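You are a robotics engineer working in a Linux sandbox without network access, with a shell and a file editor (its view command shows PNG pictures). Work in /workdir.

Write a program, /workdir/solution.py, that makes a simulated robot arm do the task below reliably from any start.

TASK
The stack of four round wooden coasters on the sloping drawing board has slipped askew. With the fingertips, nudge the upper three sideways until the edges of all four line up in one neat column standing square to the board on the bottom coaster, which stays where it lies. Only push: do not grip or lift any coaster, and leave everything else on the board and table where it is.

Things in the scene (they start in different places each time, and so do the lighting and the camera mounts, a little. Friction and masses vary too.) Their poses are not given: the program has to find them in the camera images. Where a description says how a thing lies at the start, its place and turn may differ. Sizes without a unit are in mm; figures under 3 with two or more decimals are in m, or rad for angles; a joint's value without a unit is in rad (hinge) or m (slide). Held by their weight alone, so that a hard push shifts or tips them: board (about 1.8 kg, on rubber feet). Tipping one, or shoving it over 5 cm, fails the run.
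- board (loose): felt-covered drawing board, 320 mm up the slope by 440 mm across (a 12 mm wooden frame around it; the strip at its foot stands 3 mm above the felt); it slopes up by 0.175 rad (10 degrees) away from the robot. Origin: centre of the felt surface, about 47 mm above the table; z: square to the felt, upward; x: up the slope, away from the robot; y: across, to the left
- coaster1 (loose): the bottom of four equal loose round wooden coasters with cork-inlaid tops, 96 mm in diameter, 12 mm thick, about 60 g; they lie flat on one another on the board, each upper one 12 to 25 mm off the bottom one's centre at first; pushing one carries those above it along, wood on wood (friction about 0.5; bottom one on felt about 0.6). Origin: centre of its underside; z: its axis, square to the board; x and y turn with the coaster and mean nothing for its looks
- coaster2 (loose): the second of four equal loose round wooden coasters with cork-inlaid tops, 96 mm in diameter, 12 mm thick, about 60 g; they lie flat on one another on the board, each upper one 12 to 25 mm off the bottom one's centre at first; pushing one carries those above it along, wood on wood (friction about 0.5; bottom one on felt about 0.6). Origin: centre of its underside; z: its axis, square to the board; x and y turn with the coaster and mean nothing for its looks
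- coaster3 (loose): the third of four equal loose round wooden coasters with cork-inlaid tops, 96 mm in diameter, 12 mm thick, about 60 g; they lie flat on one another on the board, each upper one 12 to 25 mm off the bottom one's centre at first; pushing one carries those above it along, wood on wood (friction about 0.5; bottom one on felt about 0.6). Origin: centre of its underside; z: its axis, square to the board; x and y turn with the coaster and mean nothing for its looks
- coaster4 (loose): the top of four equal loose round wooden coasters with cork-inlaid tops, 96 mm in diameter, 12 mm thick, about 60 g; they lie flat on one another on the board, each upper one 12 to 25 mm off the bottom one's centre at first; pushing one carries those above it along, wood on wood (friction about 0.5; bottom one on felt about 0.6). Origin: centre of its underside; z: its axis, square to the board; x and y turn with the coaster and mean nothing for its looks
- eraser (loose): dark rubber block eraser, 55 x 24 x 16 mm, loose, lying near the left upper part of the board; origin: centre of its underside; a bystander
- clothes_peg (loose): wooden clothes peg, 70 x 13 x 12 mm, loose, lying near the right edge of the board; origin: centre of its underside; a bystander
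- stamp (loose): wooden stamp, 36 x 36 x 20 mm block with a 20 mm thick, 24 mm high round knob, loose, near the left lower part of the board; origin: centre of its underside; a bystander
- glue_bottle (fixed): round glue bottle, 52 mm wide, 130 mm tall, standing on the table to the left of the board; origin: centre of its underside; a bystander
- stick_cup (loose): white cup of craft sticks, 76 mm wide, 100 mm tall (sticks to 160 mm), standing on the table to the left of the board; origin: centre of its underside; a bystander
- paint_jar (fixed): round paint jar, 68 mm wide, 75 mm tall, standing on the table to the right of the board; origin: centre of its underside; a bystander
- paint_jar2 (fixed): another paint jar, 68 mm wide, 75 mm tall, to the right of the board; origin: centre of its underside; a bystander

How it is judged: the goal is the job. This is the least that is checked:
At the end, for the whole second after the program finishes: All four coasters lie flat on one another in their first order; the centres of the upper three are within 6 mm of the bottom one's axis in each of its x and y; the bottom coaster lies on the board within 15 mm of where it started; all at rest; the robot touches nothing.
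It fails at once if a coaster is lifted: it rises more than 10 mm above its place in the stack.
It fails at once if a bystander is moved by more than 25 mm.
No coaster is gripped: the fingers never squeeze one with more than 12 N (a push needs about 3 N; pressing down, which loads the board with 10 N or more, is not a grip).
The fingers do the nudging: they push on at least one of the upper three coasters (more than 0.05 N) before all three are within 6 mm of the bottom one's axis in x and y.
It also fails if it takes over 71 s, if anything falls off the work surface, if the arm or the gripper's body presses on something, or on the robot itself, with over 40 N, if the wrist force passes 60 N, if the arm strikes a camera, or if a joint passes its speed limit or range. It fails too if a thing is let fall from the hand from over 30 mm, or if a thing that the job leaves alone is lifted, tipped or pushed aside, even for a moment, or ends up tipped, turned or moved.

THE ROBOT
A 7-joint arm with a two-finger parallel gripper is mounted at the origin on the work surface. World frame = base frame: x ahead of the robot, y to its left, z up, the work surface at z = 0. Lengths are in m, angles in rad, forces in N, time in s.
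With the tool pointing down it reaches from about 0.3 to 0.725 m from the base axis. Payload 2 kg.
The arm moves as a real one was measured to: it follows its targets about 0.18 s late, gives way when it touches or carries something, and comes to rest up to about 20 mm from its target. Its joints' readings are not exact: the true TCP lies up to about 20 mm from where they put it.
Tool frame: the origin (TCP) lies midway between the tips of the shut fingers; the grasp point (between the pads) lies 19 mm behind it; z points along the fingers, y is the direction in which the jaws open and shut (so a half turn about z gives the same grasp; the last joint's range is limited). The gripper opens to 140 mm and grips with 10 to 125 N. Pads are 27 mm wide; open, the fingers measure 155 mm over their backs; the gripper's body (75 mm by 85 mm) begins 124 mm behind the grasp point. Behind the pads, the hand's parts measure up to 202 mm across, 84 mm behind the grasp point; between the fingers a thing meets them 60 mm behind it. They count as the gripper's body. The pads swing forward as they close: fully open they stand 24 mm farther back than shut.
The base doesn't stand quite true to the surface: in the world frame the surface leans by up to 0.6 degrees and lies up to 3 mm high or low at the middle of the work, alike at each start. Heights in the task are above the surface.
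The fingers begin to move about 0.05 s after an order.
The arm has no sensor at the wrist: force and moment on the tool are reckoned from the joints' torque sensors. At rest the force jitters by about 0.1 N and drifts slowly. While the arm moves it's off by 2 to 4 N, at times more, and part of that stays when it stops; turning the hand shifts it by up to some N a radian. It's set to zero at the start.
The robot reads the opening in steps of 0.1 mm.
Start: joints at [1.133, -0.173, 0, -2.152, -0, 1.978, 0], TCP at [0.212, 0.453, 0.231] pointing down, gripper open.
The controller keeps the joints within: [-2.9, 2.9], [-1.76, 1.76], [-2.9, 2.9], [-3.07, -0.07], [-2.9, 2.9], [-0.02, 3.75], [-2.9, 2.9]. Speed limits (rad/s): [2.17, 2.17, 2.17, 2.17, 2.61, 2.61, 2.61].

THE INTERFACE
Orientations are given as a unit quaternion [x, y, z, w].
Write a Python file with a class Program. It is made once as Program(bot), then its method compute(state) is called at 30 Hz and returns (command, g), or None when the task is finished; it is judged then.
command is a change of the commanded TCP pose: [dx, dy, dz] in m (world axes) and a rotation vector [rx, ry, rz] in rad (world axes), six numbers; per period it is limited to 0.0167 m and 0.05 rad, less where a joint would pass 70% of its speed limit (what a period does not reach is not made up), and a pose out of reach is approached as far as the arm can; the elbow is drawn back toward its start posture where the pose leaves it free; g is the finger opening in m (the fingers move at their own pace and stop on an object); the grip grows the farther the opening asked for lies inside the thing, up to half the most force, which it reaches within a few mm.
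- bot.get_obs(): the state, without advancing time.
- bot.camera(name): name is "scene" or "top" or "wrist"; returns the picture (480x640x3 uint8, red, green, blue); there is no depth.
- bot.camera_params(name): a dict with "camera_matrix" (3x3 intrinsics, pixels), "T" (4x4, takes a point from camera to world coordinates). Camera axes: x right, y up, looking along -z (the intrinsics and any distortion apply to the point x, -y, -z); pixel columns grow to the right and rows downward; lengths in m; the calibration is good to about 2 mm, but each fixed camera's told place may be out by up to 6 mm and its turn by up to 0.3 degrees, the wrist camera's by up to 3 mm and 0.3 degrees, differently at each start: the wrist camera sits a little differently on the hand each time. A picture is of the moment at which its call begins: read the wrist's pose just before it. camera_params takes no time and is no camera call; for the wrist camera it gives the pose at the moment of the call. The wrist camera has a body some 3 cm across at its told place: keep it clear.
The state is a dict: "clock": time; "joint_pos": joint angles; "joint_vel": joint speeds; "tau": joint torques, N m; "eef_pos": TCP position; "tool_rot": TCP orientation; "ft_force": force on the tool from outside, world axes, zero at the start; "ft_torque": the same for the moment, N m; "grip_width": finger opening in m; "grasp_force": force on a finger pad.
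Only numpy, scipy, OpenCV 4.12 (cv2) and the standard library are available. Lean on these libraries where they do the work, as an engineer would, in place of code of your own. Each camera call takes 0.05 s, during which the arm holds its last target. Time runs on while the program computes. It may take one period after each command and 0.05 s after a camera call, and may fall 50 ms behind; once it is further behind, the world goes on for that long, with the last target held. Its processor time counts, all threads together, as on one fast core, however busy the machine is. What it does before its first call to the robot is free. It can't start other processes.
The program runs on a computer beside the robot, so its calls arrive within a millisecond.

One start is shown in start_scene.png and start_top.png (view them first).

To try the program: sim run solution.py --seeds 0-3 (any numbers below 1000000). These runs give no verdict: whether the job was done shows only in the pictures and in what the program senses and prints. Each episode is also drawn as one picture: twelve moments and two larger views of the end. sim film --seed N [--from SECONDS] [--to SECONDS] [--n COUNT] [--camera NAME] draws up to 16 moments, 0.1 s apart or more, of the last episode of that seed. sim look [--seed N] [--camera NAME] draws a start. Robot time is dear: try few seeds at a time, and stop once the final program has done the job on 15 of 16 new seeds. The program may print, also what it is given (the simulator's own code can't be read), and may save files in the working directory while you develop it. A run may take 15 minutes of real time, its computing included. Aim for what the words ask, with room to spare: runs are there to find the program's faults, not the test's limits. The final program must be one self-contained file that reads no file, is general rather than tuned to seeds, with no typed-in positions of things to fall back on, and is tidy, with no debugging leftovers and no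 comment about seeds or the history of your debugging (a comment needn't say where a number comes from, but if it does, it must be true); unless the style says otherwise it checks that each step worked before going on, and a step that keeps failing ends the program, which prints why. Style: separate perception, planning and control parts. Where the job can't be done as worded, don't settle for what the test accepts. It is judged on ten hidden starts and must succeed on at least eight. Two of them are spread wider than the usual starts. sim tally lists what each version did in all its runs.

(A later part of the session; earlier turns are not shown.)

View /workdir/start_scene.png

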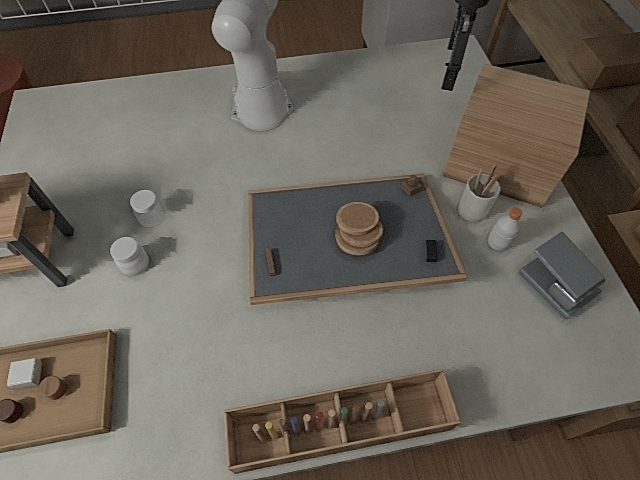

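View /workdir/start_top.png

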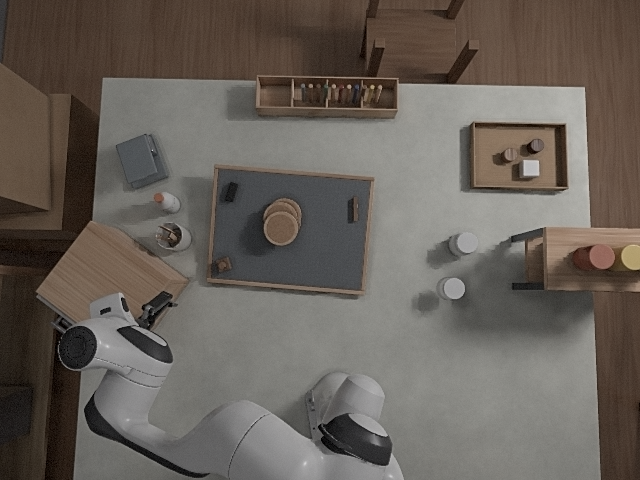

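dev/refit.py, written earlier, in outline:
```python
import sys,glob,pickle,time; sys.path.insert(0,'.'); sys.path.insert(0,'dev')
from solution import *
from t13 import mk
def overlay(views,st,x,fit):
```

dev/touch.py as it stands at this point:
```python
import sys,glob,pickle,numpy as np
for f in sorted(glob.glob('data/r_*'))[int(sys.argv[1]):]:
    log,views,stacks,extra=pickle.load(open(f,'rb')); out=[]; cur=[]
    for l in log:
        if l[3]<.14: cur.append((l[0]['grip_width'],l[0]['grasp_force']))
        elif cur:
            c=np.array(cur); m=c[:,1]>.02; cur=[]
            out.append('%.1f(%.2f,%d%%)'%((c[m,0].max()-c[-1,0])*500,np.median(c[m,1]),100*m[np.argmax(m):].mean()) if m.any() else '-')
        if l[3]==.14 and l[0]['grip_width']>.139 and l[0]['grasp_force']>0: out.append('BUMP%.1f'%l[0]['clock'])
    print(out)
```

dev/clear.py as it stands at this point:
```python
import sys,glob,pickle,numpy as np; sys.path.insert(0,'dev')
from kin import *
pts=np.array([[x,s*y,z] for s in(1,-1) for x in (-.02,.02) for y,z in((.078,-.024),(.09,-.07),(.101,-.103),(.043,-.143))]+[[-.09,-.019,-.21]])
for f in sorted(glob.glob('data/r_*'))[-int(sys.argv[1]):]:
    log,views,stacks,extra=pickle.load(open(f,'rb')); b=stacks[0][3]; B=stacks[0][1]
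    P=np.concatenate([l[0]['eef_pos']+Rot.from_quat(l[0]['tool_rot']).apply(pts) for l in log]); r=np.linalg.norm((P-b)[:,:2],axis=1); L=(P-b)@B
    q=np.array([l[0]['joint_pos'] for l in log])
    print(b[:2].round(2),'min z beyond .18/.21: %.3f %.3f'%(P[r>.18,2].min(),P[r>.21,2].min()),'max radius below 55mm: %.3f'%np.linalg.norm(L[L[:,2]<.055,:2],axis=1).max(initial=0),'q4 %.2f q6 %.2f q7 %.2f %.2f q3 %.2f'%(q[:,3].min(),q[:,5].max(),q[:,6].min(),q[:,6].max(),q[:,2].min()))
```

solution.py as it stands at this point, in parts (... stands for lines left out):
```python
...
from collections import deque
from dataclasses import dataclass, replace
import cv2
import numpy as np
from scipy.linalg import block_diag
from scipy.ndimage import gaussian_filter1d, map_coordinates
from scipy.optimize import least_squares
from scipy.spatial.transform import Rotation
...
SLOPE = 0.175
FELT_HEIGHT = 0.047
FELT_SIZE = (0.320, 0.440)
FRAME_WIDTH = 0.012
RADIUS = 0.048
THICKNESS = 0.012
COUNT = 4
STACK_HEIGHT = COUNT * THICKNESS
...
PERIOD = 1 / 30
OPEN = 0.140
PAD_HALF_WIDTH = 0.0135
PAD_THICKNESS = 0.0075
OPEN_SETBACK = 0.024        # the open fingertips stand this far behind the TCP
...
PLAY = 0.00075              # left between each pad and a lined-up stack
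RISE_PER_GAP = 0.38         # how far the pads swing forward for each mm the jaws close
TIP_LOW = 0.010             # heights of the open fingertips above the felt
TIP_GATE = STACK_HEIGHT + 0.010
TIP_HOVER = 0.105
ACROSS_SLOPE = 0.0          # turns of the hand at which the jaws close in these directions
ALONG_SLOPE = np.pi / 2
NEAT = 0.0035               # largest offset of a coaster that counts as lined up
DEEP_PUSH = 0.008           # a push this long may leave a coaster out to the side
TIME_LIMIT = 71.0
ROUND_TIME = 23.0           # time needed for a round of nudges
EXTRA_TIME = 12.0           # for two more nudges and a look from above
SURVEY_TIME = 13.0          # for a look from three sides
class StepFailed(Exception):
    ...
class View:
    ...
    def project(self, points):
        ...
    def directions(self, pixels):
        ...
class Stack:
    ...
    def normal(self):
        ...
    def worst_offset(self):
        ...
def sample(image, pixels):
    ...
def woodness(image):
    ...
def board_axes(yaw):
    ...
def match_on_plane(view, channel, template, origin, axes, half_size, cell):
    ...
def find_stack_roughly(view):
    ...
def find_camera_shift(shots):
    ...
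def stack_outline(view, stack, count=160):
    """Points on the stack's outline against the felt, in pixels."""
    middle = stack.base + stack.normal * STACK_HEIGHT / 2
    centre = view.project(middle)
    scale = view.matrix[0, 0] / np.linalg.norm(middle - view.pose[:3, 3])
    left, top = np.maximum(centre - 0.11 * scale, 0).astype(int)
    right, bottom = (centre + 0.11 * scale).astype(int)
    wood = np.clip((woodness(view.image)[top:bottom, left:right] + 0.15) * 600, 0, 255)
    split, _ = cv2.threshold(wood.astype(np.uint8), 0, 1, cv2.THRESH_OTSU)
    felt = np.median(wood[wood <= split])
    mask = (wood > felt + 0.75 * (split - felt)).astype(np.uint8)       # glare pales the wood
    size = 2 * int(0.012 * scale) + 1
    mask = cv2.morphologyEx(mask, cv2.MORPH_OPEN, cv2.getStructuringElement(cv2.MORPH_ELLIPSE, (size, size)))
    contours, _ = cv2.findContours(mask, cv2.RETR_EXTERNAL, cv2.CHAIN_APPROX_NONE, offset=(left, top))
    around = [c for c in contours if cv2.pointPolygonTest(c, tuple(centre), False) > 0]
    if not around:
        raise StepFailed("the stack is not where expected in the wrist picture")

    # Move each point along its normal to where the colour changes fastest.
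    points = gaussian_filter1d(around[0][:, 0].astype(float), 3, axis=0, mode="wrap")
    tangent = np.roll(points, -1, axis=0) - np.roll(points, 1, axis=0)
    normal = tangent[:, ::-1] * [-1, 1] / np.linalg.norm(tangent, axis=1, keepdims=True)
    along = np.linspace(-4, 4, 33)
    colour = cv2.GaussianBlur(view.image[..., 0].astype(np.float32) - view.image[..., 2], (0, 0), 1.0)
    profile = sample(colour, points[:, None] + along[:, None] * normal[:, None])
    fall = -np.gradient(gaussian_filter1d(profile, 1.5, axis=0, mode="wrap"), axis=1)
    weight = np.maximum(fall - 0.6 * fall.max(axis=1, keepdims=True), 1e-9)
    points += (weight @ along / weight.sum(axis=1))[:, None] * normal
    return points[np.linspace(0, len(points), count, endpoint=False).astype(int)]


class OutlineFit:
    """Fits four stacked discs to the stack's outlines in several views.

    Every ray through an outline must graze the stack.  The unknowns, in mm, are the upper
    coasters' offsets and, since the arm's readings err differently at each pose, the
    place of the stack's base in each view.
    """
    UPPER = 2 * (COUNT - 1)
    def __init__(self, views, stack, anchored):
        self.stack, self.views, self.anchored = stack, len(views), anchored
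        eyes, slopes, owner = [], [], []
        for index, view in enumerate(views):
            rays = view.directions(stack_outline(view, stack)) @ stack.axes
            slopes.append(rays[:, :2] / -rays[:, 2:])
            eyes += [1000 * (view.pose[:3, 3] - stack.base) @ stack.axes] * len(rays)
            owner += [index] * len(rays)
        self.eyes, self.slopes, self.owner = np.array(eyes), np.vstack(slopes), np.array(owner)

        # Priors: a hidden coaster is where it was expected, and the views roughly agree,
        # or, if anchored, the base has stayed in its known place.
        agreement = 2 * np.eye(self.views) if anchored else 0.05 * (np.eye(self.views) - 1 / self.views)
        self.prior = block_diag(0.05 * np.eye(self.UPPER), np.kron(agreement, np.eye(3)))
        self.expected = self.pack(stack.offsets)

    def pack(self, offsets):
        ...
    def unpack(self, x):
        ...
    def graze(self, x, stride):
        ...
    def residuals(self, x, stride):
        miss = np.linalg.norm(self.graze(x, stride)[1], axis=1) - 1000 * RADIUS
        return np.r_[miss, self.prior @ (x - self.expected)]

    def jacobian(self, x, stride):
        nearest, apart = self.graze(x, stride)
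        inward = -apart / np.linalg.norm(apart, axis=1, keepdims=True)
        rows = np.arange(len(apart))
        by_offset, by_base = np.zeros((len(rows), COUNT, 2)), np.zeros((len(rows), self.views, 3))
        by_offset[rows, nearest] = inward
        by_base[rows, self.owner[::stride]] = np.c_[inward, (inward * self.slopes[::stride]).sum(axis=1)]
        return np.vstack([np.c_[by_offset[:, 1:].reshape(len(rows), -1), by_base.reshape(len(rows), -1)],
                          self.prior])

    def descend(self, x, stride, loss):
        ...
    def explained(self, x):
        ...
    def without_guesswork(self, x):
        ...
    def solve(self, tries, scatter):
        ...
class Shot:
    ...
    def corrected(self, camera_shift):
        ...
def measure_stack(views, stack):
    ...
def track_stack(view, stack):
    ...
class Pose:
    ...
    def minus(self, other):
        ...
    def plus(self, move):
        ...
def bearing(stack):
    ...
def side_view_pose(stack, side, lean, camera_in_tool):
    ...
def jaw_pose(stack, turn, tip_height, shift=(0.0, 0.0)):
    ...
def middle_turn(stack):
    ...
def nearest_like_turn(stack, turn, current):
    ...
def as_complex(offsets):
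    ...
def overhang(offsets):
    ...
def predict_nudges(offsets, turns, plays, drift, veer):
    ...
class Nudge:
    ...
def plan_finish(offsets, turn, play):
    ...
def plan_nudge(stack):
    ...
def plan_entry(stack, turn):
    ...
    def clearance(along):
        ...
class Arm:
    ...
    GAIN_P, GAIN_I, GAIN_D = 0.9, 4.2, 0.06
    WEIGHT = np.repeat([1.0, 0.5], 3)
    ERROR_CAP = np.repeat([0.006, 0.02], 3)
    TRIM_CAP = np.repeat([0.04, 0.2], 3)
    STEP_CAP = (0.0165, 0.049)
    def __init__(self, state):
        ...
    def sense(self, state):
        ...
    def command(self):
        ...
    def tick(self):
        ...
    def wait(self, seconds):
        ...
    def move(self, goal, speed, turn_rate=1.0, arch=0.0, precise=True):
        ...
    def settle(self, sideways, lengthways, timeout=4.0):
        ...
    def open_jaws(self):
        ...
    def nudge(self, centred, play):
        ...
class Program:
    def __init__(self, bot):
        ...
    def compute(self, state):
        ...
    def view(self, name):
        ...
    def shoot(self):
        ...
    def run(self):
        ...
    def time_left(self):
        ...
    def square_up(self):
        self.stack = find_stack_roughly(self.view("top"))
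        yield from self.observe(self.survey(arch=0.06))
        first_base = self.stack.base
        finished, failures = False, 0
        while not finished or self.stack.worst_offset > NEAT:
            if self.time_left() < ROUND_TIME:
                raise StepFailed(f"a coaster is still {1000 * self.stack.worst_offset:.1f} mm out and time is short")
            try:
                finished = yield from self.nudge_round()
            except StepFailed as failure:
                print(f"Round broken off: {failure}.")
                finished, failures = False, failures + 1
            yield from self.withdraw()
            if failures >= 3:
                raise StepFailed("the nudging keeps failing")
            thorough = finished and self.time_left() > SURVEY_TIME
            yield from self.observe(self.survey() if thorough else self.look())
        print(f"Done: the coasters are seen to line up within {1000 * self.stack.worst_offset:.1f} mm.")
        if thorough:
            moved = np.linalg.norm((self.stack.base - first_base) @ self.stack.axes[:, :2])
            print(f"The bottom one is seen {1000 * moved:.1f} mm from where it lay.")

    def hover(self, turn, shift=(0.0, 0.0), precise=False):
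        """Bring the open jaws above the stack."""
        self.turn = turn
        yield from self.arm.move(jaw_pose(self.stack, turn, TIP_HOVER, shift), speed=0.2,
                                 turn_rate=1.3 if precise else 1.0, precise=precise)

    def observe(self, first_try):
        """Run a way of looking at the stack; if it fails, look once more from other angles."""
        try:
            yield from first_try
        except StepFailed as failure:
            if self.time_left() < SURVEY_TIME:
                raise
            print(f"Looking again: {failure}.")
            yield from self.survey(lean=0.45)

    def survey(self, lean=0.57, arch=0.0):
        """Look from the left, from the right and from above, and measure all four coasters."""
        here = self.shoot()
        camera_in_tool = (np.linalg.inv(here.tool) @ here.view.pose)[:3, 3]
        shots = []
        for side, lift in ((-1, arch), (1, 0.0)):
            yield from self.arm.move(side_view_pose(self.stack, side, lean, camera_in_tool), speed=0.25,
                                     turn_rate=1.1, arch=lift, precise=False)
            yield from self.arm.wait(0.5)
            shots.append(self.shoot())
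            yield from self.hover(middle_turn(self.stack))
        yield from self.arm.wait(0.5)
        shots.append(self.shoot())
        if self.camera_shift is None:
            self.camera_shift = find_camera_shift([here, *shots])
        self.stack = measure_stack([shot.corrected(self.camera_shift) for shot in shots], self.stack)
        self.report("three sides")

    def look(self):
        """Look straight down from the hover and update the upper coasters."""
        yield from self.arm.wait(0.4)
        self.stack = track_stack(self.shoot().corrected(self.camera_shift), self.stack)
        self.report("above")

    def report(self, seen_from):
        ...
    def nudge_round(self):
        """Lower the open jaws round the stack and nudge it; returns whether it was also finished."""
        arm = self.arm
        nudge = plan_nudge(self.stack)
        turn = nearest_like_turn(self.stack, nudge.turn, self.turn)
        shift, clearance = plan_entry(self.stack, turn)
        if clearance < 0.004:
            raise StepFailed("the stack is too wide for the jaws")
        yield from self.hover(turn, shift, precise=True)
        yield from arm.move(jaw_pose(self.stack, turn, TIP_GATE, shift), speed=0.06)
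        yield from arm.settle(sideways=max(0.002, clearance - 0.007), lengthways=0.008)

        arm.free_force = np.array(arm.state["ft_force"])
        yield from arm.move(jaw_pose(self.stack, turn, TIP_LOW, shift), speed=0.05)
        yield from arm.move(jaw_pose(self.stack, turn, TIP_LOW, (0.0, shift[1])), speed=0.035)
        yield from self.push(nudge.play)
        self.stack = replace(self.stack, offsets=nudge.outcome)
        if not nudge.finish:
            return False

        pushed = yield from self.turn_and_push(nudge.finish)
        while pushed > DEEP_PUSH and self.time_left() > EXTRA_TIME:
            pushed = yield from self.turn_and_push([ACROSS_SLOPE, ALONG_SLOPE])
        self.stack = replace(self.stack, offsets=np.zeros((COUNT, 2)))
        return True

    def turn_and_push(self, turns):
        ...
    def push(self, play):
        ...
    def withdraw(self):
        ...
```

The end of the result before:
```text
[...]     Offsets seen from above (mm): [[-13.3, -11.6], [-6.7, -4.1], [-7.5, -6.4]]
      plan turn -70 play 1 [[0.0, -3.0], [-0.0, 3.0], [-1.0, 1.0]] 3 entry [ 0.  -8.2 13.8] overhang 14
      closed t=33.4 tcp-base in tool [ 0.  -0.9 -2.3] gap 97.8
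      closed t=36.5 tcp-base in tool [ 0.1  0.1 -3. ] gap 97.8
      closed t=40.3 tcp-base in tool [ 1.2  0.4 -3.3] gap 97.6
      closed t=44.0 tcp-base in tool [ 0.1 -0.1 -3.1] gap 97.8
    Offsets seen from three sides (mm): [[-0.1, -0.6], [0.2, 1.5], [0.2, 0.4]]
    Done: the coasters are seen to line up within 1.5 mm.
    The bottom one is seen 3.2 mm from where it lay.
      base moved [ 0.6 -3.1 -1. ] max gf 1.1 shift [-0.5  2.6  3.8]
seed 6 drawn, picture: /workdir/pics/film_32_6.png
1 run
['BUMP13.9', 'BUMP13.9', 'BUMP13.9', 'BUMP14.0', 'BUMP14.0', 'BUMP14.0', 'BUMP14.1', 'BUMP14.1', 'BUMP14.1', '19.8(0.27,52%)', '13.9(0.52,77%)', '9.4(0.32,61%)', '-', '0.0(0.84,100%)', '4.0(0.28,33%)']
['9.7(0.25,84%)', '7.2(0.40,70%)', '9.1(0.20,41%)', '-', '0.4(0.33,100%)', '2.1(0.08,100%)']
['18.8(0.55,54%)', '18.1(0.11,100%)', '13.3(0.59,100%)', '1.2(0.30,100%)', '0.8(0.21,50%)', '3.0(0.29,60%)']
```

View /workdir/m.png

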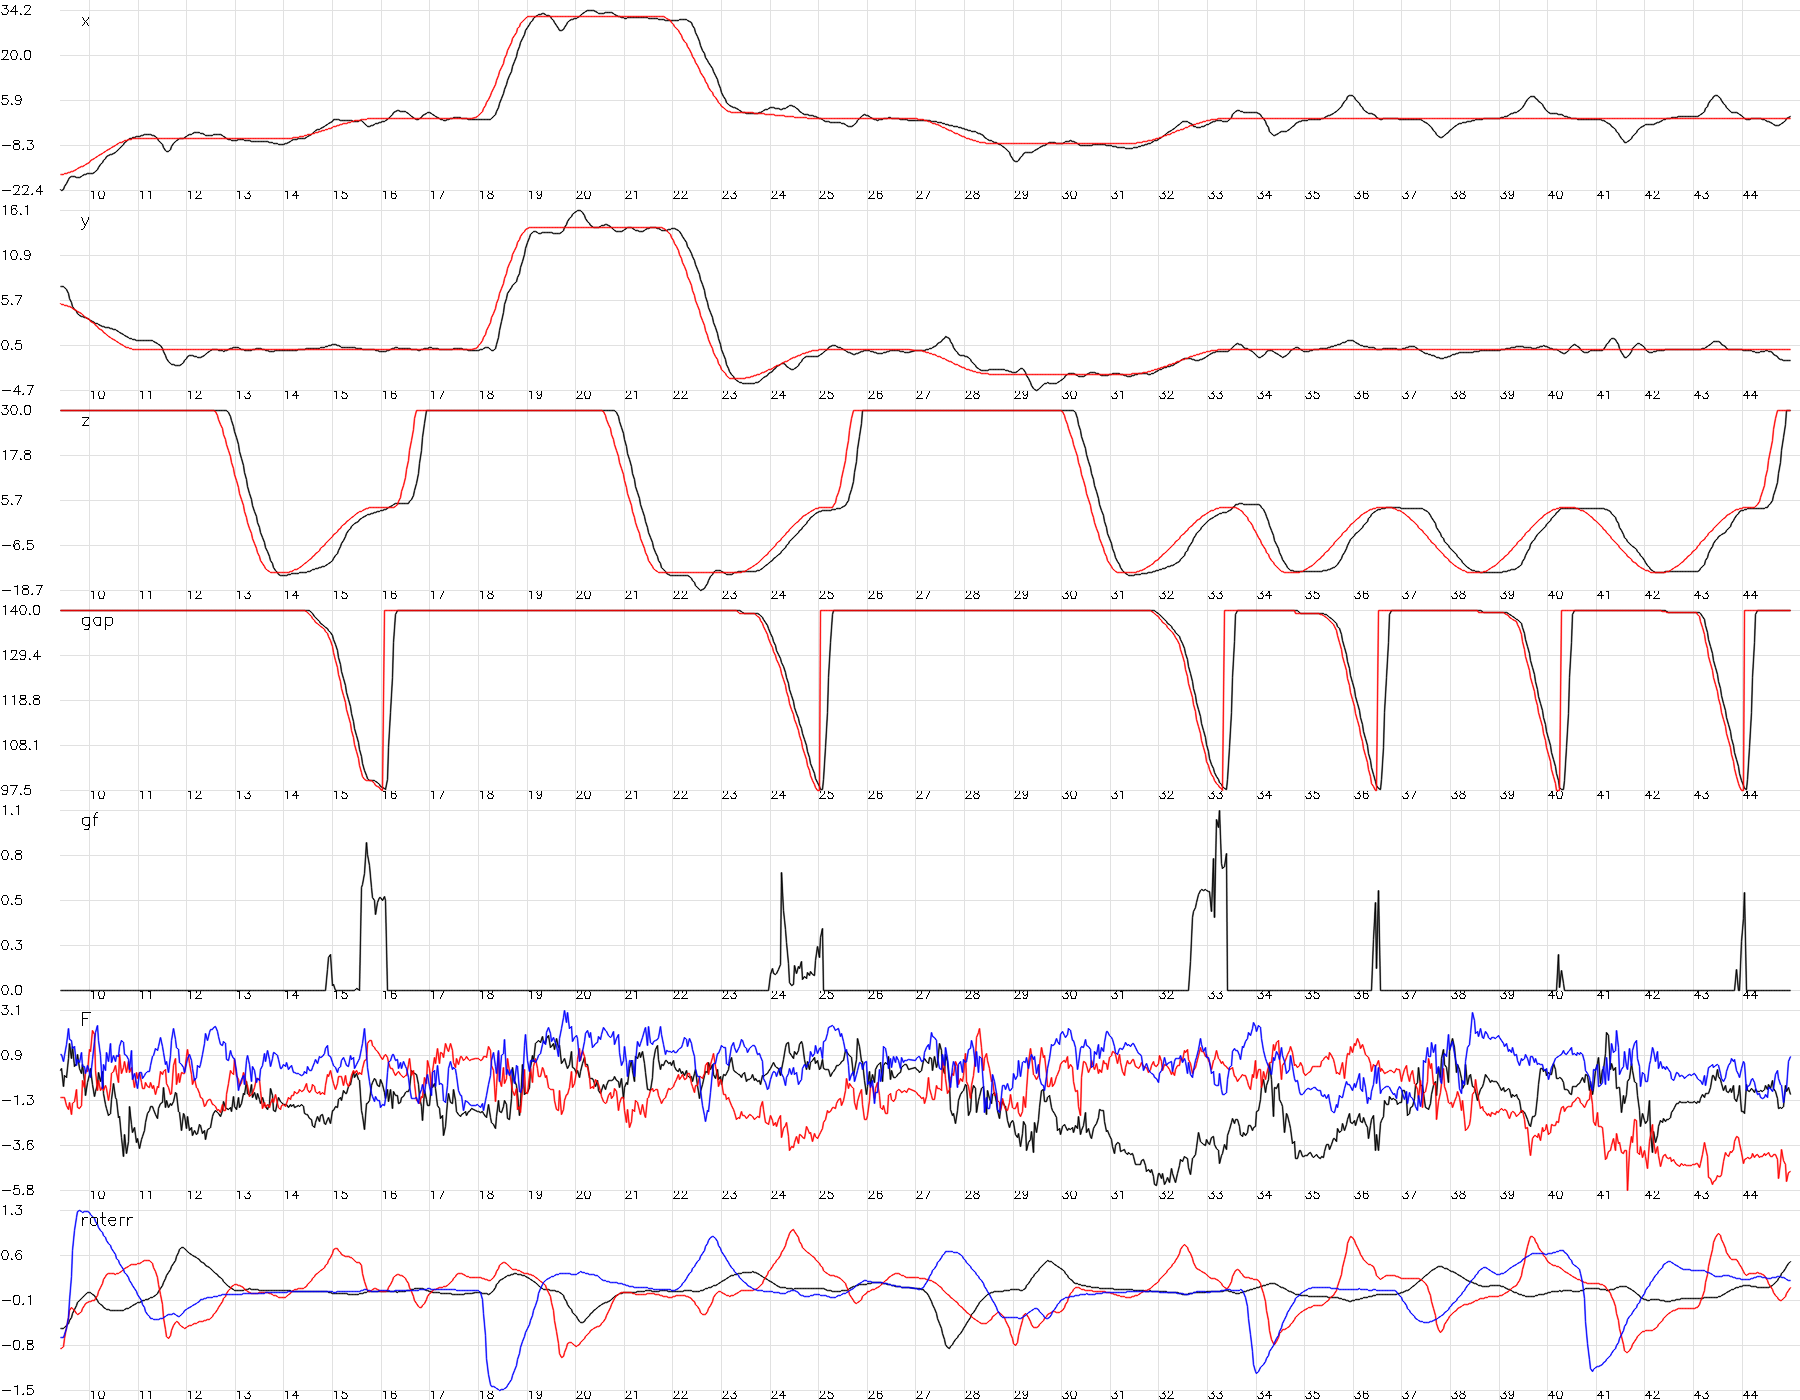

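```bash
cd /workdir; cat > dev/r6.py <<'E'
import sys; sys.path.insert(0,'dev')
from refit import *
F=sorted(glob.glob('data/r_*')); rows=[]
for f in (F[6],F[-1]):
    log,views,stacks,extra=pickle.load(open(f,'rb')); S=[mk(v) for v in views]; sh=find_camera_shift(S[1:5])
    st=Stack(stacks[0][1],stacks[0][3],stacks[0][2]); V=[s.corrected(sh) for s in S[2:5]]; fit=OutlineFit(V,st,False); b=best(fit,st,40,.012); rows.append(overlay(V,st,b.x,fit))
    n,_=fit.graze(b.x,1); print([np.bincount(n[fit.owner==i],minlength=4) for i in range(3)], [np.degrees(np.arcsin((v.pose[:3,3]-st.base)@st.normal/np.linalg.norm(v.pose[:3,3]-st.base))) for v in V])
    print(stacks[1][3]*1000,stacks[-1][3]*1000)
cv2.imwrite('m.png',np.vstack(rows))
E
python3 dev/r6.py
```

View /workdir/m.png

```text
[ 8.7  8.7  8.7  8.7  8.7  8.7  8.7  8.7  8.7  8.7  8.7  8.7  8.7 41.9]
22.170801404344868 [ -1.6 -23.6  10.6  17.  -18.8  12.6  19.1  -5.5   3.4   8.   -9.2  -7.9  15.6  -6.5   2.7] [np.float64(0.93125), np.float64(0.96875), np.float64(1.0)]
[array([32, 27, 53, 48]), array([ 0, 69, 38, 53]), array([ 0, 57, 51, 52])] [np.float64(45.120251238491115), np.float64(46.61571563348104), np.float64(76.06546359566393)]
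[481.   23.8  55.5] [481.3  22.2  54.5]
[ 9.2  9.2  9.2  9.2  9.2  9.2  9.9  9.9  9.9  9.9  9.9  9.9  9.9 58.4]
23.122141950262684 [ -3.7 -25.    8.5  15.6 -21.   11.2  21.7  -4.7   3.2  10.   -8.4  -7.4  17.7  -5.3   2.9] [np.float64(0.86875), np.float64(0.96875), np.float64(1.0)]
[array([31, 32, 50, 47]), array([ 1, 68, 39, 52]), array([ 0, 57, 51, 52])] [np.float64(47.14366634386304), np.float64(48.92439014540102), np.float64(76.29599373274048)]
[484.8  27.1  56.4] [485.4  23.9  55.5]
```

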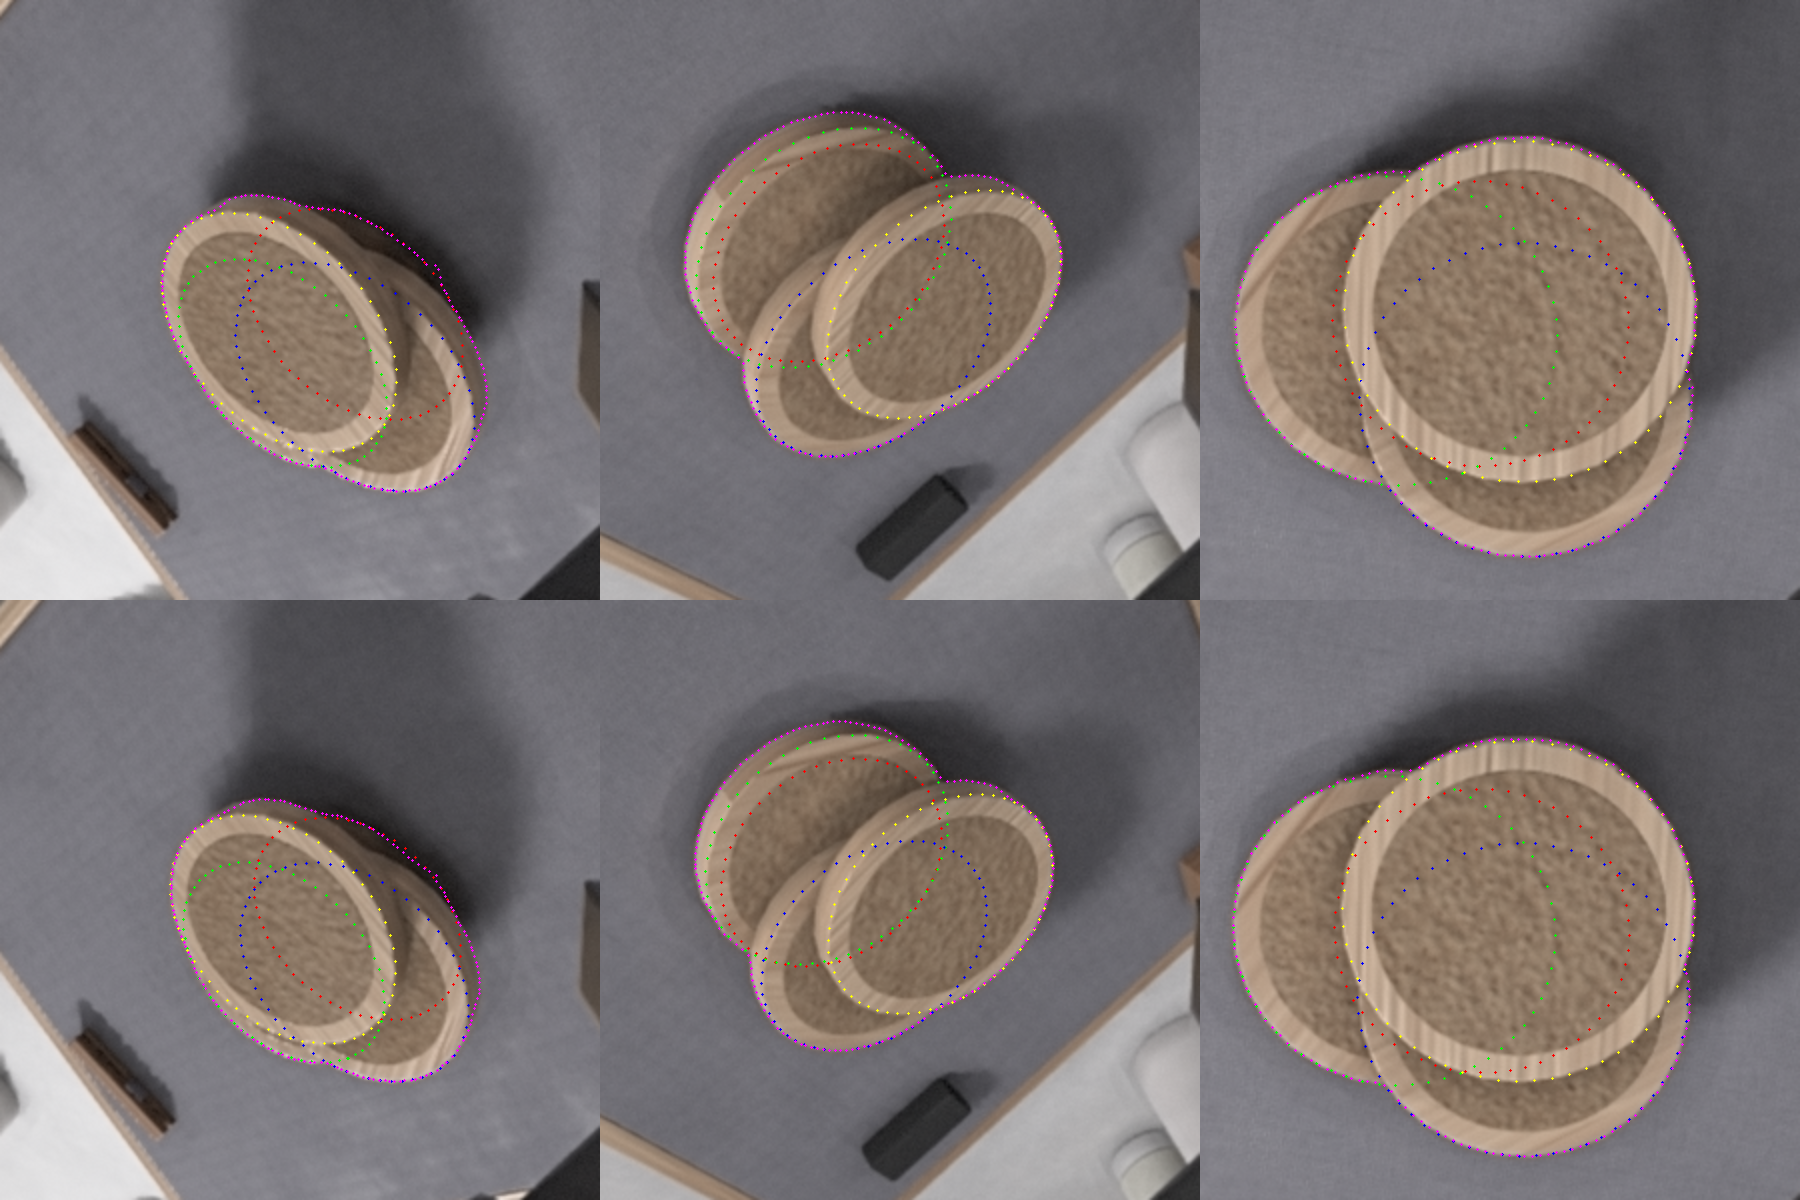

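```bash
cd /workdir; cp solution.py /tmp/base2.py; python3 - <<'E'
s=open('solution.py').read()
s=s.replace('''    place of the stack's base in each view.
''','''    place of the stack's base in each view.  Views from afar count for less.
''')
s=s.replace('''np.array(eyes), np.vstack(slopes), np.array(owner)
''','''np.array(eyes), np.vstack(slopes), np.array(owner)
        self.weights = np.minimum(450 / np.linalg.norm(self.eyes, axis=1), 1)
''')
s=s.replace("return np.r_[miss, self.prior","return np.r_[self.weights[::stride] * miss, self.prior")
s=s.replace("inward = -apart / np.linalg.norm(apart, axis=1, keepdims=True)","inward = -apart * (self.weights[::stride] / np.linalg.norm(apart, axis=1))[:, None]")
open('solution.py','w').write(s)
E
cat > dev/sc.py <<'E'
import sys; sys.path.insert(0,'dev')
from refit import *
F=sorted(glob.glob('data/r_*'))
for k,f in enumerate(F[1:],1):
    log,views,stacks,extra=pickle.load(open(f,'rb')); S=[mk(v) for v in views]; sh=find_camera_shift(S[1:5])
    st=Stack(stacks[0][1],stacks[0][3],stacks[0][2]); V=[s.corrected(sh) for s in S[2:5]]; sc=View(extra[0][2],extra[0][1]['camera_matrix'],extra[0][1]['T'])
    a=measure_stack(V,st); b=measure_stack([sc]+V,st); fit=OutlineFit([sc]+V,st,False); 
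    r=min((fit.descend(fit.descend(fit.pack(b.offsets),4,'soft_l1').x,1,'cauchy'),),key=lambda r:r.cost); n,_=fit.graze(r.x,1)
    print(k,a.offsets[1:].ravel()*1000,'d',(b.offsets-a.offsets)[1:].ravel()*1000,'dbase',(b.base-a.base)*1000,[int((n[fit.owner==i]==0).sum()) for i in range(4)],fit.explained(r.x).reshape(4,-1).mean(1)*100)
E
python3 dev/sc.py
```

```text
1 [-13.   -8.4   7.9 -16.6  13.2  -0.5] d [0.2 0.2 0.3 0.2 0.1 0.4] dbase [-0.3 -0.1  0. ] [58, 48, 10, 15] [100. 100. 100. 100.]
2 [  9.3 -19.1   7.7  18.5 -18.1   9.7] d [-0.2  0.1 -0.2  0.  -0.  -0.1] dbase [-0.   0.   0.2] [13, 36, 14, 0] [ 98.8  99.4 100.  100. ]
3 [ 10.5 -11.    6.2  15.7 -11.3  16.2] d [ 0.2 -0.1  0.2  0.1  0.2  0. ] dbase [-0.1 -0.  -0.3] [12, 43, 31, 5] [ 99.4  88.1  99.4 100. ]
4 [ -9.5 -14.9   7.6 -19.2  17.    4.7] d [ 0.   0.1 -0.1  0.   0.   0.1] dbase [-0.  -0.1  0. ] [43, 48, 0, 20] [100.   96.2  98.8  96.2]
5 [ -7.5  16.7 -12.5 -12.6  -1.2 -14.8] d [-0.1  1.  -0.2  0.3  0.2  0.5] dbase [ 0.4 -0.8 -0.8] [48, 0, 48, 0] [100.   98.1  91.2 100. ]
6 [ -1.6 -23.6  10.6  17.  -18.8  12.6] d [0.8 0.3 0.6 0.3 0.8 0.2] dbase [-0.8 -0.2  0. ] [27, 33, 0, 0] [ 95.   93.8  96.9 100. ]
7 [-10.6   9.2   0.7 -21.2  13.5 -12.1] d [ 0.1 -0.3  0.2 -0.6  0.2 -0.4] dbase [-0.   0.4 -0.4] [46, 37, 0, 0] [ 91.9  88.1  97.5 100. ]
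8 [-18.8   9.  -17.6  -8.1   5.7 -19.5] d [ 0.1  0.   0.1 -0.   0.1 -0. ] dbase [-0.1  0.  -0. ] [49, 35, 29, 8] [100.   96.2  87.5 100. ]
9 [ 10.5 -11.    6.2  15.7 -11.3  16.2] d [ 0.2 -0.1  0.2  0.1  0.2  0. ] dbase [-0.1 -0.  -0.3] [12, 43, 31, 5] [ 99.4  88.1  99.4 100. ]
10 [ -9.7 -19.5  17.3  -4.9  19.6   3. ] d [0.2 0.1 0.5 0.3 0.1 0.2] dbase [-0.2 -0.1 -0. ] [29, 51, 5, 26] [97.5 95.6 98.8 99.4]
11 [-19.9 -11.8  10.9 -16.3  16.8   8.8] d [ 0.3 -0.   0.2 -0.1  0.3  0.2] dbase [-0.2 -0.  -0.2] [35, 39, 6, 10] [100.   87.5  95.6 100. ]
12 [-12.  -16.5   8.8 -13.   10.9  10.2] d [ 0.2  0.   0.2 -0.   0.2  0.1] dbase [-0.1 -0.  -0.1] [42, 45, 7, 14] [100.   93.1 100.   99.4]
13 [  0.9  16.4 -18.    8.   -8.4 -17.8] d [-0.1  0.3 -0.2  0.2 -0.1  0.2] dbase [ 0.2 -0.2 -0.1] [40, 0, 39, 0] [ 97.5  93.8  83.8 100. ]
14 [  9.6 -21.   10.5   8.5 -14.   11.2] d [ 0.1 -0.   0.1  0.   0.1 -0. ] dbase [-0.1 -0.  -0. ] [19, 44, 15, 0] [ 95.   92.5 100.  100. ]
15 [  9.6 -21.   10.5   8.5 -14.   11.2] d [ 0.1 -0.   0.1  0.   0.1 -0. ] dbase [-0.1 -0.  -0. ] [19, 44, 15, 0] [ 95.   92.5 100.  100. ]
16 [ 10.3 -10.9   6.1  15.8 -11.4  16.2] d [ 0.1 -0.   0.1  0.1  0.1  0. ] dbase [-0.1 -0.  -0.1] [12, 40, 30, 6] [100.   95.   99.4 100. ]
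17 [ -3.7 -25.    8.5  15.6 -21.   11.2] d [4.6 4.  4.4 3.8 4.7 3.7] dbase [-5.  -3.5 -0.3] [24, 26, 0, 0] [100.   88.1  96.9 100. ]
```

```bash
cd /workdir; python3 - <<'E'
s=open('solution.py').read()
s=s.replace("self.survey(arch=0.06))","self.survey(arch=0.06, fixed_views=[self.view(\"scene\")]))")
s=s.replace("def survey(self, lean=0.57, arch=0.0):","def survey(self, lean=0.57, arch=0.0, fixed_views=()):")
s=s.replace('''        self.stack = measure_stack([shot.corrected(self.camera_shift) for shot in shots], self.stack)
''','''        wrist_views = [shot.corrected(self.camera_shift) for shot in shots]
        self.stack = measure_stack([*fixed_views, *wrist_views], self.stack)
''')
s=s.replace('''        yield from arm.move(jaw_pose(self.stack, turn, TIP_LOW, shift), speed=0.05)
''','''        slant = 0.15 * abs(shift[0])        # keeps the tips off the felt, as the hand dips when it slides in
        yield from arm.move(jaw_pose(self.stack, turn, TIP_LOW + slant, shift), speed=0.05)
''')
open('solution.py','w').write(s)
E
awk 'length>120' solution.py; sim run solution.py --seeds 200-207
```

```text
seed 200: ran (52.98 s, 1.08 s of it while the program computed)
  peaks (forces smoothed over 0.04 s; joint_speed as a share of its limit): {'wrist_N': 1.96, 'joint_speed': 0.7}
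  printed:
    Offsets seen from three sides (mm): [[7.9, -11.6], [7.3, 22.5], [-14.8, 14.2]]
    Offsets seen from above (mm): [[-1.3, -5.2], [11.1, 13.9], [-3.9, -4.3]]
    Offsets seen from above (mm): [[0.2, -1.0], [-5.9, 9.7], [-3.4, 4.5]]
    Offsets seen from three sides (mm): [[0.2, -2.9], [-0.1, -0.0], [0.1, -1.8]]
    Done: the coasters are seen to line up within 2.9 mm.
    The bottom one is seen 2.4 mm from where it lay.
seed 201: ran (52.06 s, 0.99 s of it while the program computed)
  peaks (forces smoothed over 0.04 s; joint_speed as a share of its limit): {'wrist_N': 1.48, 'joint_speed': 0.72}
  printed:
    Offsets seen from three sides (mm): [[16.5, 15.4], [-11.8, 10.6], [-18.3, -10.9]]
    Offsets seen from above (mm): [[-0.3, 12.4], [-0.1, 12.2], [1.5, -7.9]]
    Offsets seen from above (mm): [[-6.9, 1.2], [-8.1, 0.9], [-7.8, 0.6]]
    Offsets seen from three sides (mm): [[0.0, -0.9], [0.0, -0.7], [0.2, -1.7]]
    Done: the coasters are seen to line up within 1.8 mm.
    The bottom one is seen 2.0 mm from where it lay.
seed 202: ran (40.43 s, 0.98 s of it while the program computed)
  peaks (forces smoothed over 0.04 s; joint_speed as a share of its limit): {'wrist_N': 1.54, 'joint_speed': 0.7}
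  printed:
    Offsets seen from three sides (mm): [[-16.2, 8.2], [-14.1, -7.0], [11.4, -15.9]]
    Offsets seen from above (mm): [[-19.2, 1.4], [-22.5, -1.6], [-0.6, -2.4]]
    Offsets seen from three sides (mm): [[0.3, 0.3], [0.1, -2.0], [0.0, -1.1]]
    Done: the coasters are seen to line up within 2.0 mm.
    The bottom one is seen 1.8 mm from where it lay.
seed 203: ran (54.94 s, 0.99 s of it while the program computed)
  peaks (forces smoothed over 0.04 s; joint_speed as a share of its limit): {'wrist_N': 1.53, 'joint_speed': 0.69}
  printed:
    Offsets seen from three sides (mm): [[21.3, 1.3], [12.6, 16.2], [-20.0, -3.5]]
    Offsets seen from above (mm): [[9.8, -2.1], [1.3, 12.7], [-11.6, 7.5]]
    Offsets seen from three sides (mm): [[1.2, 0.8], [0.8, -3.9], [-0.1, -1.8]]
    Giving up: a coaster is still 3.9 mm out and time is short.
seed 204: ran (52.99 s, 0.76 s of it while the program computed)
  peaks (forces smoothed over 0.04 s; joint_speed as a share of its limit): {'wrist_N': 1.89, 'joint_speed': 0.72}
  printed:
    Offsets seen from three sides (mm): [[9.7, -20.4], [14.1, 10.6], [-10.3, 15.1]]
    Offsets seen from above (mm): [[-6.4, -10.9], [7.2, 7.6], [-3.7, -5.0]]
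    Offsets seen from above (mm): [[1.9, -2.0], [-5.9, 9.8], [-2.6, 4.2]]
    Offsets seen from three sides (mm): [[0.3, -1.2], [-0.0, 0.0], [0.0, -1.6]]
    Done: the coasters are seen to line up within 1.6 mm.
    The bottom one is seen 2.2 mm from where it lay.
seed 205: ran (40.84 s, 0.89 s of it while the program computed)
  peaks (forces smoothed over 0.04 s; joint_speed as a share of its limit): {'wrist_N': 1.84, 'joint_speed': 0.72}
  printed:
    Offsets seen from three sides (mm): [[-7.0, -18.5], [12.8, -16.3], [11.2, 14.1]]
    Offsets seen from above (mm): [[-13.1, -0.8], [3.2, -2.3], [-15.0, -0.6]]
    Offsets seen from three sides (mm): [[0.0, -1.4], [1.5, -2.7], [0.1, 0.1]]
    Done: the coasters are seen to line up within 3.1 mm.
    The bottom one is seen 2.9 mm from where it lay.
seed 206: ran (45.38 s, 0.96 s of it while the program computed)
  peaks (forces smoothed over 0.04 s; joint_speed as a share of its limit): {'wrist_N': 1.87, 'joint_speed': 0.71}
  printed:
    Offsets seen from three sides (mm): [[-19.0, 9.2], [-16.9, -0.9], [7.6, -11.3]]
    Offsets seen from above (mm): [[-1.9, 2.1], [-4.2, -5.6], [0.9, -14.7]]
    Offsets seen from three sides (mm): [[-0.3, -0.6], [0.3, -0.6], [0.1, -2.2]]
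    Done: the coasters are seen to line up within 2.2 mm.
    The bottom one is seen 1.1 mm from where it lay.
seed 207: ran (44.91 s, 0.89 s of it while the program computed)
  peaks (forces smoothed over 0.04 s; joint_speed as a share of its limit): {'wrist_N': 1.73, 'joint_speed': 0.71}
  printed:
    Offsets seen from three sides (mm): [[16.4, -15.6], [18.2, 0.3], [0.9, 22.1]]
    Offsets seen from above (mm): [[-1.5, -3.2], [2.6, 3.7], [4.3, 4.1]]
    Offsets seen from three sides (mm): [[-0.4, -0.7], [1.3, -0.6], [-0.1, 0.2]]
    Done: the coasters are seen to line up within 1.4 mm.
    The bottom one is seen 1.7 mm from where it lay.
seed 200 drawn, picture: /workdir/pics/film_40_200.png
seed 201 drawn, picture: /workdir/pics/film_40_201.png
seed 202 drawn, picture: /workdir/pics/film_40_202.png
seed 203 drawn, picture: /workdir/pics/film_40_203.png
seed 204 drawn, picture: /workdir/pics/film_40_204.png
seed 205 drawn, picture: /workdir/pics/film_40_205.png
seed 206 drawn, picture: /workdir/pics/film_40_206.png
seed 207 drawn, picture: /workdir/pics/film_40_207.png
8 run
```

```bash
cd /workdir; python3 - <<'E'
s=open('solution.py').read()
a=s.index('    def survey('); b=s.index('    def look(self)')
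s=s[:a]+'''    def survey(self, lean=0.57, arch=0.0, fixed_views=()):
        """Look from the left, from above and from the right, and measure all four coasters.

        The view from above places the stack for the jaws.  It is taken before the right
        one, which swings the elbow out of its working posture and so alters the arm's error.
        """
        here = self.shoot()
        camera_in_tool = (np.linalg.inv(here.tool) @ here.view.pose)[:3, 3]
        self.turn = middle_turn(self.stack)
        left = yield from self.shoot_from(side_view_pose(self.stack, -1, lean, camera_in_tool), arch)
        above = yield from self.shoot_from(jaw_pose(self.stack, self.turn, TIP_HOVER))
        right = yield from self.shoot_from(side_view_pose(self.stack, 1, lean, camera_in_tool))
        yield from self.travel(jaw_pose(self.stack, self.turn, TIP_HOVER))
        if self.camera_shift is None:
            self.camera_shift = find_camera_shift([here, left, above, right])
        wrist_views = [shot.corrected(self.camera_shift) for shot in (left, right, above)]
        self.stack = measure_stack([*fixed_views, *wrist_views], self.stack)
        self.report("three sides")

'''+s[b:]
a=s.index('    def hover('); b=s.index('    def observe(')
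s=s[:a]+'''    def travel(self, pose, arch=0.0):
        yield from self.arm.move(pose, speed=0.25, turn_rate=1.05, arch=arch, precise=False)

    def shoot_from(self, pose, arch=0.0):
        yield from self.travel(pose, arch)
        yield from self.arm.wait(0.55)
        return self.shoot()

'''+s[b:]
s=s.replace("        yield from self.hover(turn, shift, precise=True)\n","        self.turn = turn\n        yield from arm.move(jaw_pose(self.stack, turn, TIP_HOVER, shift), speed=0.2, turn_rate=1.3)\n")
open('solution.py','w').write(s)
E
grep -n "hover(" solution.py; cat solution.py dev/wrap.py > dev/try.py; sim run dev/try.py --seeds 203-205; python3 dev/touch.py -3; python3 dev/clear.py 3
```

```text
seed 203: ran (55.46 s, 0.97 s of it while the program computed)
  peaks (forces smoothed over 0.04 s; joint_speed as a share of its limit): {'wrist_N': 2.3, 'joint_speed': 0.7}
  printed:
    Offsets seen from three sides (mm): [[21.2, 1.3], [12.7, 16.1], [-20.0, -3.5]]
      plan turn -60 play 7 [[8.0, -0.0], [-1.0, 14.0], [-15.0, 13.0]] 0 entry [-40.   -0.    6.3] overhang 39
      closed t=17.4 tcp-base in tool [ 0.3 -0.9  0.3] gap 109.7
    Offsets seen from above (mm): [[9.8, -2.3], [1.2, 12.7], [-11.7, 7.6]]
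      plan turn 65 play 1 [[1.0, 0.0], [2.0, 6.0], [-3.0, -5.0]] 3 entry [ 0.   2.  10.2] overhang 21
      closed t=26.5 tcp-base in tool [ 0.5  0.6 -3.4] gap 97.7
      closed t=29.8 tcp-base in tool [ 0.1  1.  -3.3] gap 97.8
      closed t=33.5 tcp-base in tool [ 1.3 -0.8 -3.1] gap 97.8
      closed t=37.3 tcp-base in tool [-0.1 -0.5 -3. ] gap 97.7
      closed t=41.0 tcp-base in tool [ 1.3  0.  -3.2] gap 97.6
      closed t=44.9 tcp-base in tool [-0.3 -0.4 -3. ] gap 97.8
    Offsets seen from three sides (mm): [[1.2, -0.5], [-0.6, -0.4], [-0.4, -1.8]]
    Done: the coasters are seen to line up within 1.8 mm.
    The bottom one is seen 1.4 mm from where it lay.
      base moved [ 0.5 -1.3 -1. ] max gf 1.5 shift [-1.2  2.1 -0.9]
seed 204: ran (53.36 s, 0.76 s of it while the program computed)
  peaks (forces smoothed over 0.04 s; joint_speed as a share of its limit): {'wrist_N': 1.79, 'joint_speed': 0.72}
  printed:
    Offsets seen from three sides (mm): [[9.7, -20.3], [14.0, 10.6], [-10.2, 15.0]]
      plan turn 50 play 1 [[-7.0, -10.0], [4.0, 6.0], [-8.0, -9.0]] 0 entry [40.  -1.5  7.4] overhang 35
      closed t=16.0 tcp-base in tool [-1.  -0.6 -2.7] gap 97.7
    Offsets seen from above (mm): [[-6.3, -11.1], [7.3, 7.5], [-3.6, -5.1]]
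      plan turn -55 play 1 [[0.0, -2.0], [-6.0, 10.0], [-7.0, 9.0]] 0 entry [ 0.  -0.6 11.1] overhang 17
      closed t=24.1 tcp-base in tool [-0.7  0.5 -2.9] gap 97.8
    Offsets seen from above (mm): [[1.9, -2.1], [-5.9, 9.7], [-2.6, 4.2]]
      plan turn 60 play 1 [[-0.0, -2.0], [0.0, 2.0], [-0.0, -2.0]] 3 entry [ 0.   3.6 15.7] overhang 12
      closed t=31.8 tcp-base in tool [ 0.4  0.3 -2.8] gap 97.8
      closed t=35.0 tcp-base in tool [-0.   0.4 -3. ] gap 97.8
      closed t=38.8 tcp-base in tool [ 1.1  0.1 -3. ] gap 97.6
      closed t=42.6 tcp-base in tool [-0.1 -0.3 -3. ] gap 97.6
    Offsets seen from three sides (mm): [[0.3, -1.3], [-0.1, 0.0], [0.1, -1.6]]
    Done: the coasters are seen to line up within 1.6 mm.
    The bottom one is seen 1.8 mm from where it lay.
      base moved [ 1.4 -1.   0. ] max gf 1.3 shift [-0.9  0.9  0.9]
seed 205: ran (41.14 s, 0.96 s of it while the program computed)
  peaks (forces smoothed over 0.04 s; joint_speed as a share of its limit): {'wrist_N': 1.84, 'joint_speed': 0.71}
  printed:
    Offsets seen from three sides (mm): [[-7.1, -18.4], [12.8, -16.3], [11.2, 14.1]]
      plan turn 0 play 1 [[-13.0, -1.0], [6.0, 1.0], [-10.0, 1.0]] 0 entry [ 0.  -2.2  5.7] overhang 30
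      closed t=14.5 tcp-base in tool [ 0.9  0.3 -2.8] gap 97.7
    Offsets seen from above (mm): [[-13.1, -0.8], [3.2, -2.7], [-15.4, -1.1]]
      plan turn -90 play 1 [[-1.0, -1.0], [1.0, -3.0], [-1.0, -1.0]] 2 entry [ 0.  -6.1 12.7] overhang 20
      closed t=22.9 tcp-base in tool [ 0.6  1.3 -2.7] gap 97.8
      closed t=26.7 tcp-base in tool [ 1.4  0.4 -3.3] gap 97.6
      closed t=30.5 tcp-base in tool [ 0.1  0.7 -2.7] gap 97.8
    Offsets seen from three sides (mm): [[-0.1, -1.3], [1.6, -2.8], [0.0, 0.3]]
    Done: the coasters are seen to line up within 3.2 mm.
    The bottom one is seen 2.5 mm from where it lay.
      base moved [ 1.6 -1.9 -0.4] max gf 0.9 shift [4.1 0.5 3.6]
seed 203 drawn, picture: /workdir/pics/film_43_203.png
seed 204 drawn, picture: /workdir/pics/film_43_204.png
seed 205 drawn, picture: /workdir/pics/film_43_205.png
3 run
['15.5(0.28,85%)', '17.0(0.55,73%)', '0.0(0.21,100%)', '3.1(0.19,100%)']
['19.8(0.34,44%)', '15.0(0.40,100%)', '7.7(0.27,45%)', '1.2(0.21,50%)', '1.5(0.26,66%)', '0.3(0.28,100%)']
['14.0(0.48,58%)', '5.7(0.32,100%)', '1.0(0.47,100%)', '2.5(0.47,100%)', '11.5(0.06,40%)', '0.0(0.31,100%)', '0.6(0.25,33%)']
[ 0.53 -0.03] min z beyond .18/.21: 0.165 0.184 max radius below 55mm: 0.095 q4 -2.49 q6 2.74 q7 -1.58 1.69 q3 -0.67
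[0.49 0.1 ] min z beyond .18/.21: 0.159 0.180 max radius below 55mm: 0.107 q4 -2.56 q6 2.74 q7 -1.71 2.06 q3 -0.81
[0.47 0.02] min z beyond .18/.21: 0.162 0.182 max radius below 55mm: 0.104 q4 -2.70 q6 2.77 q7 -1.58 1.77 q3 -1.06
```

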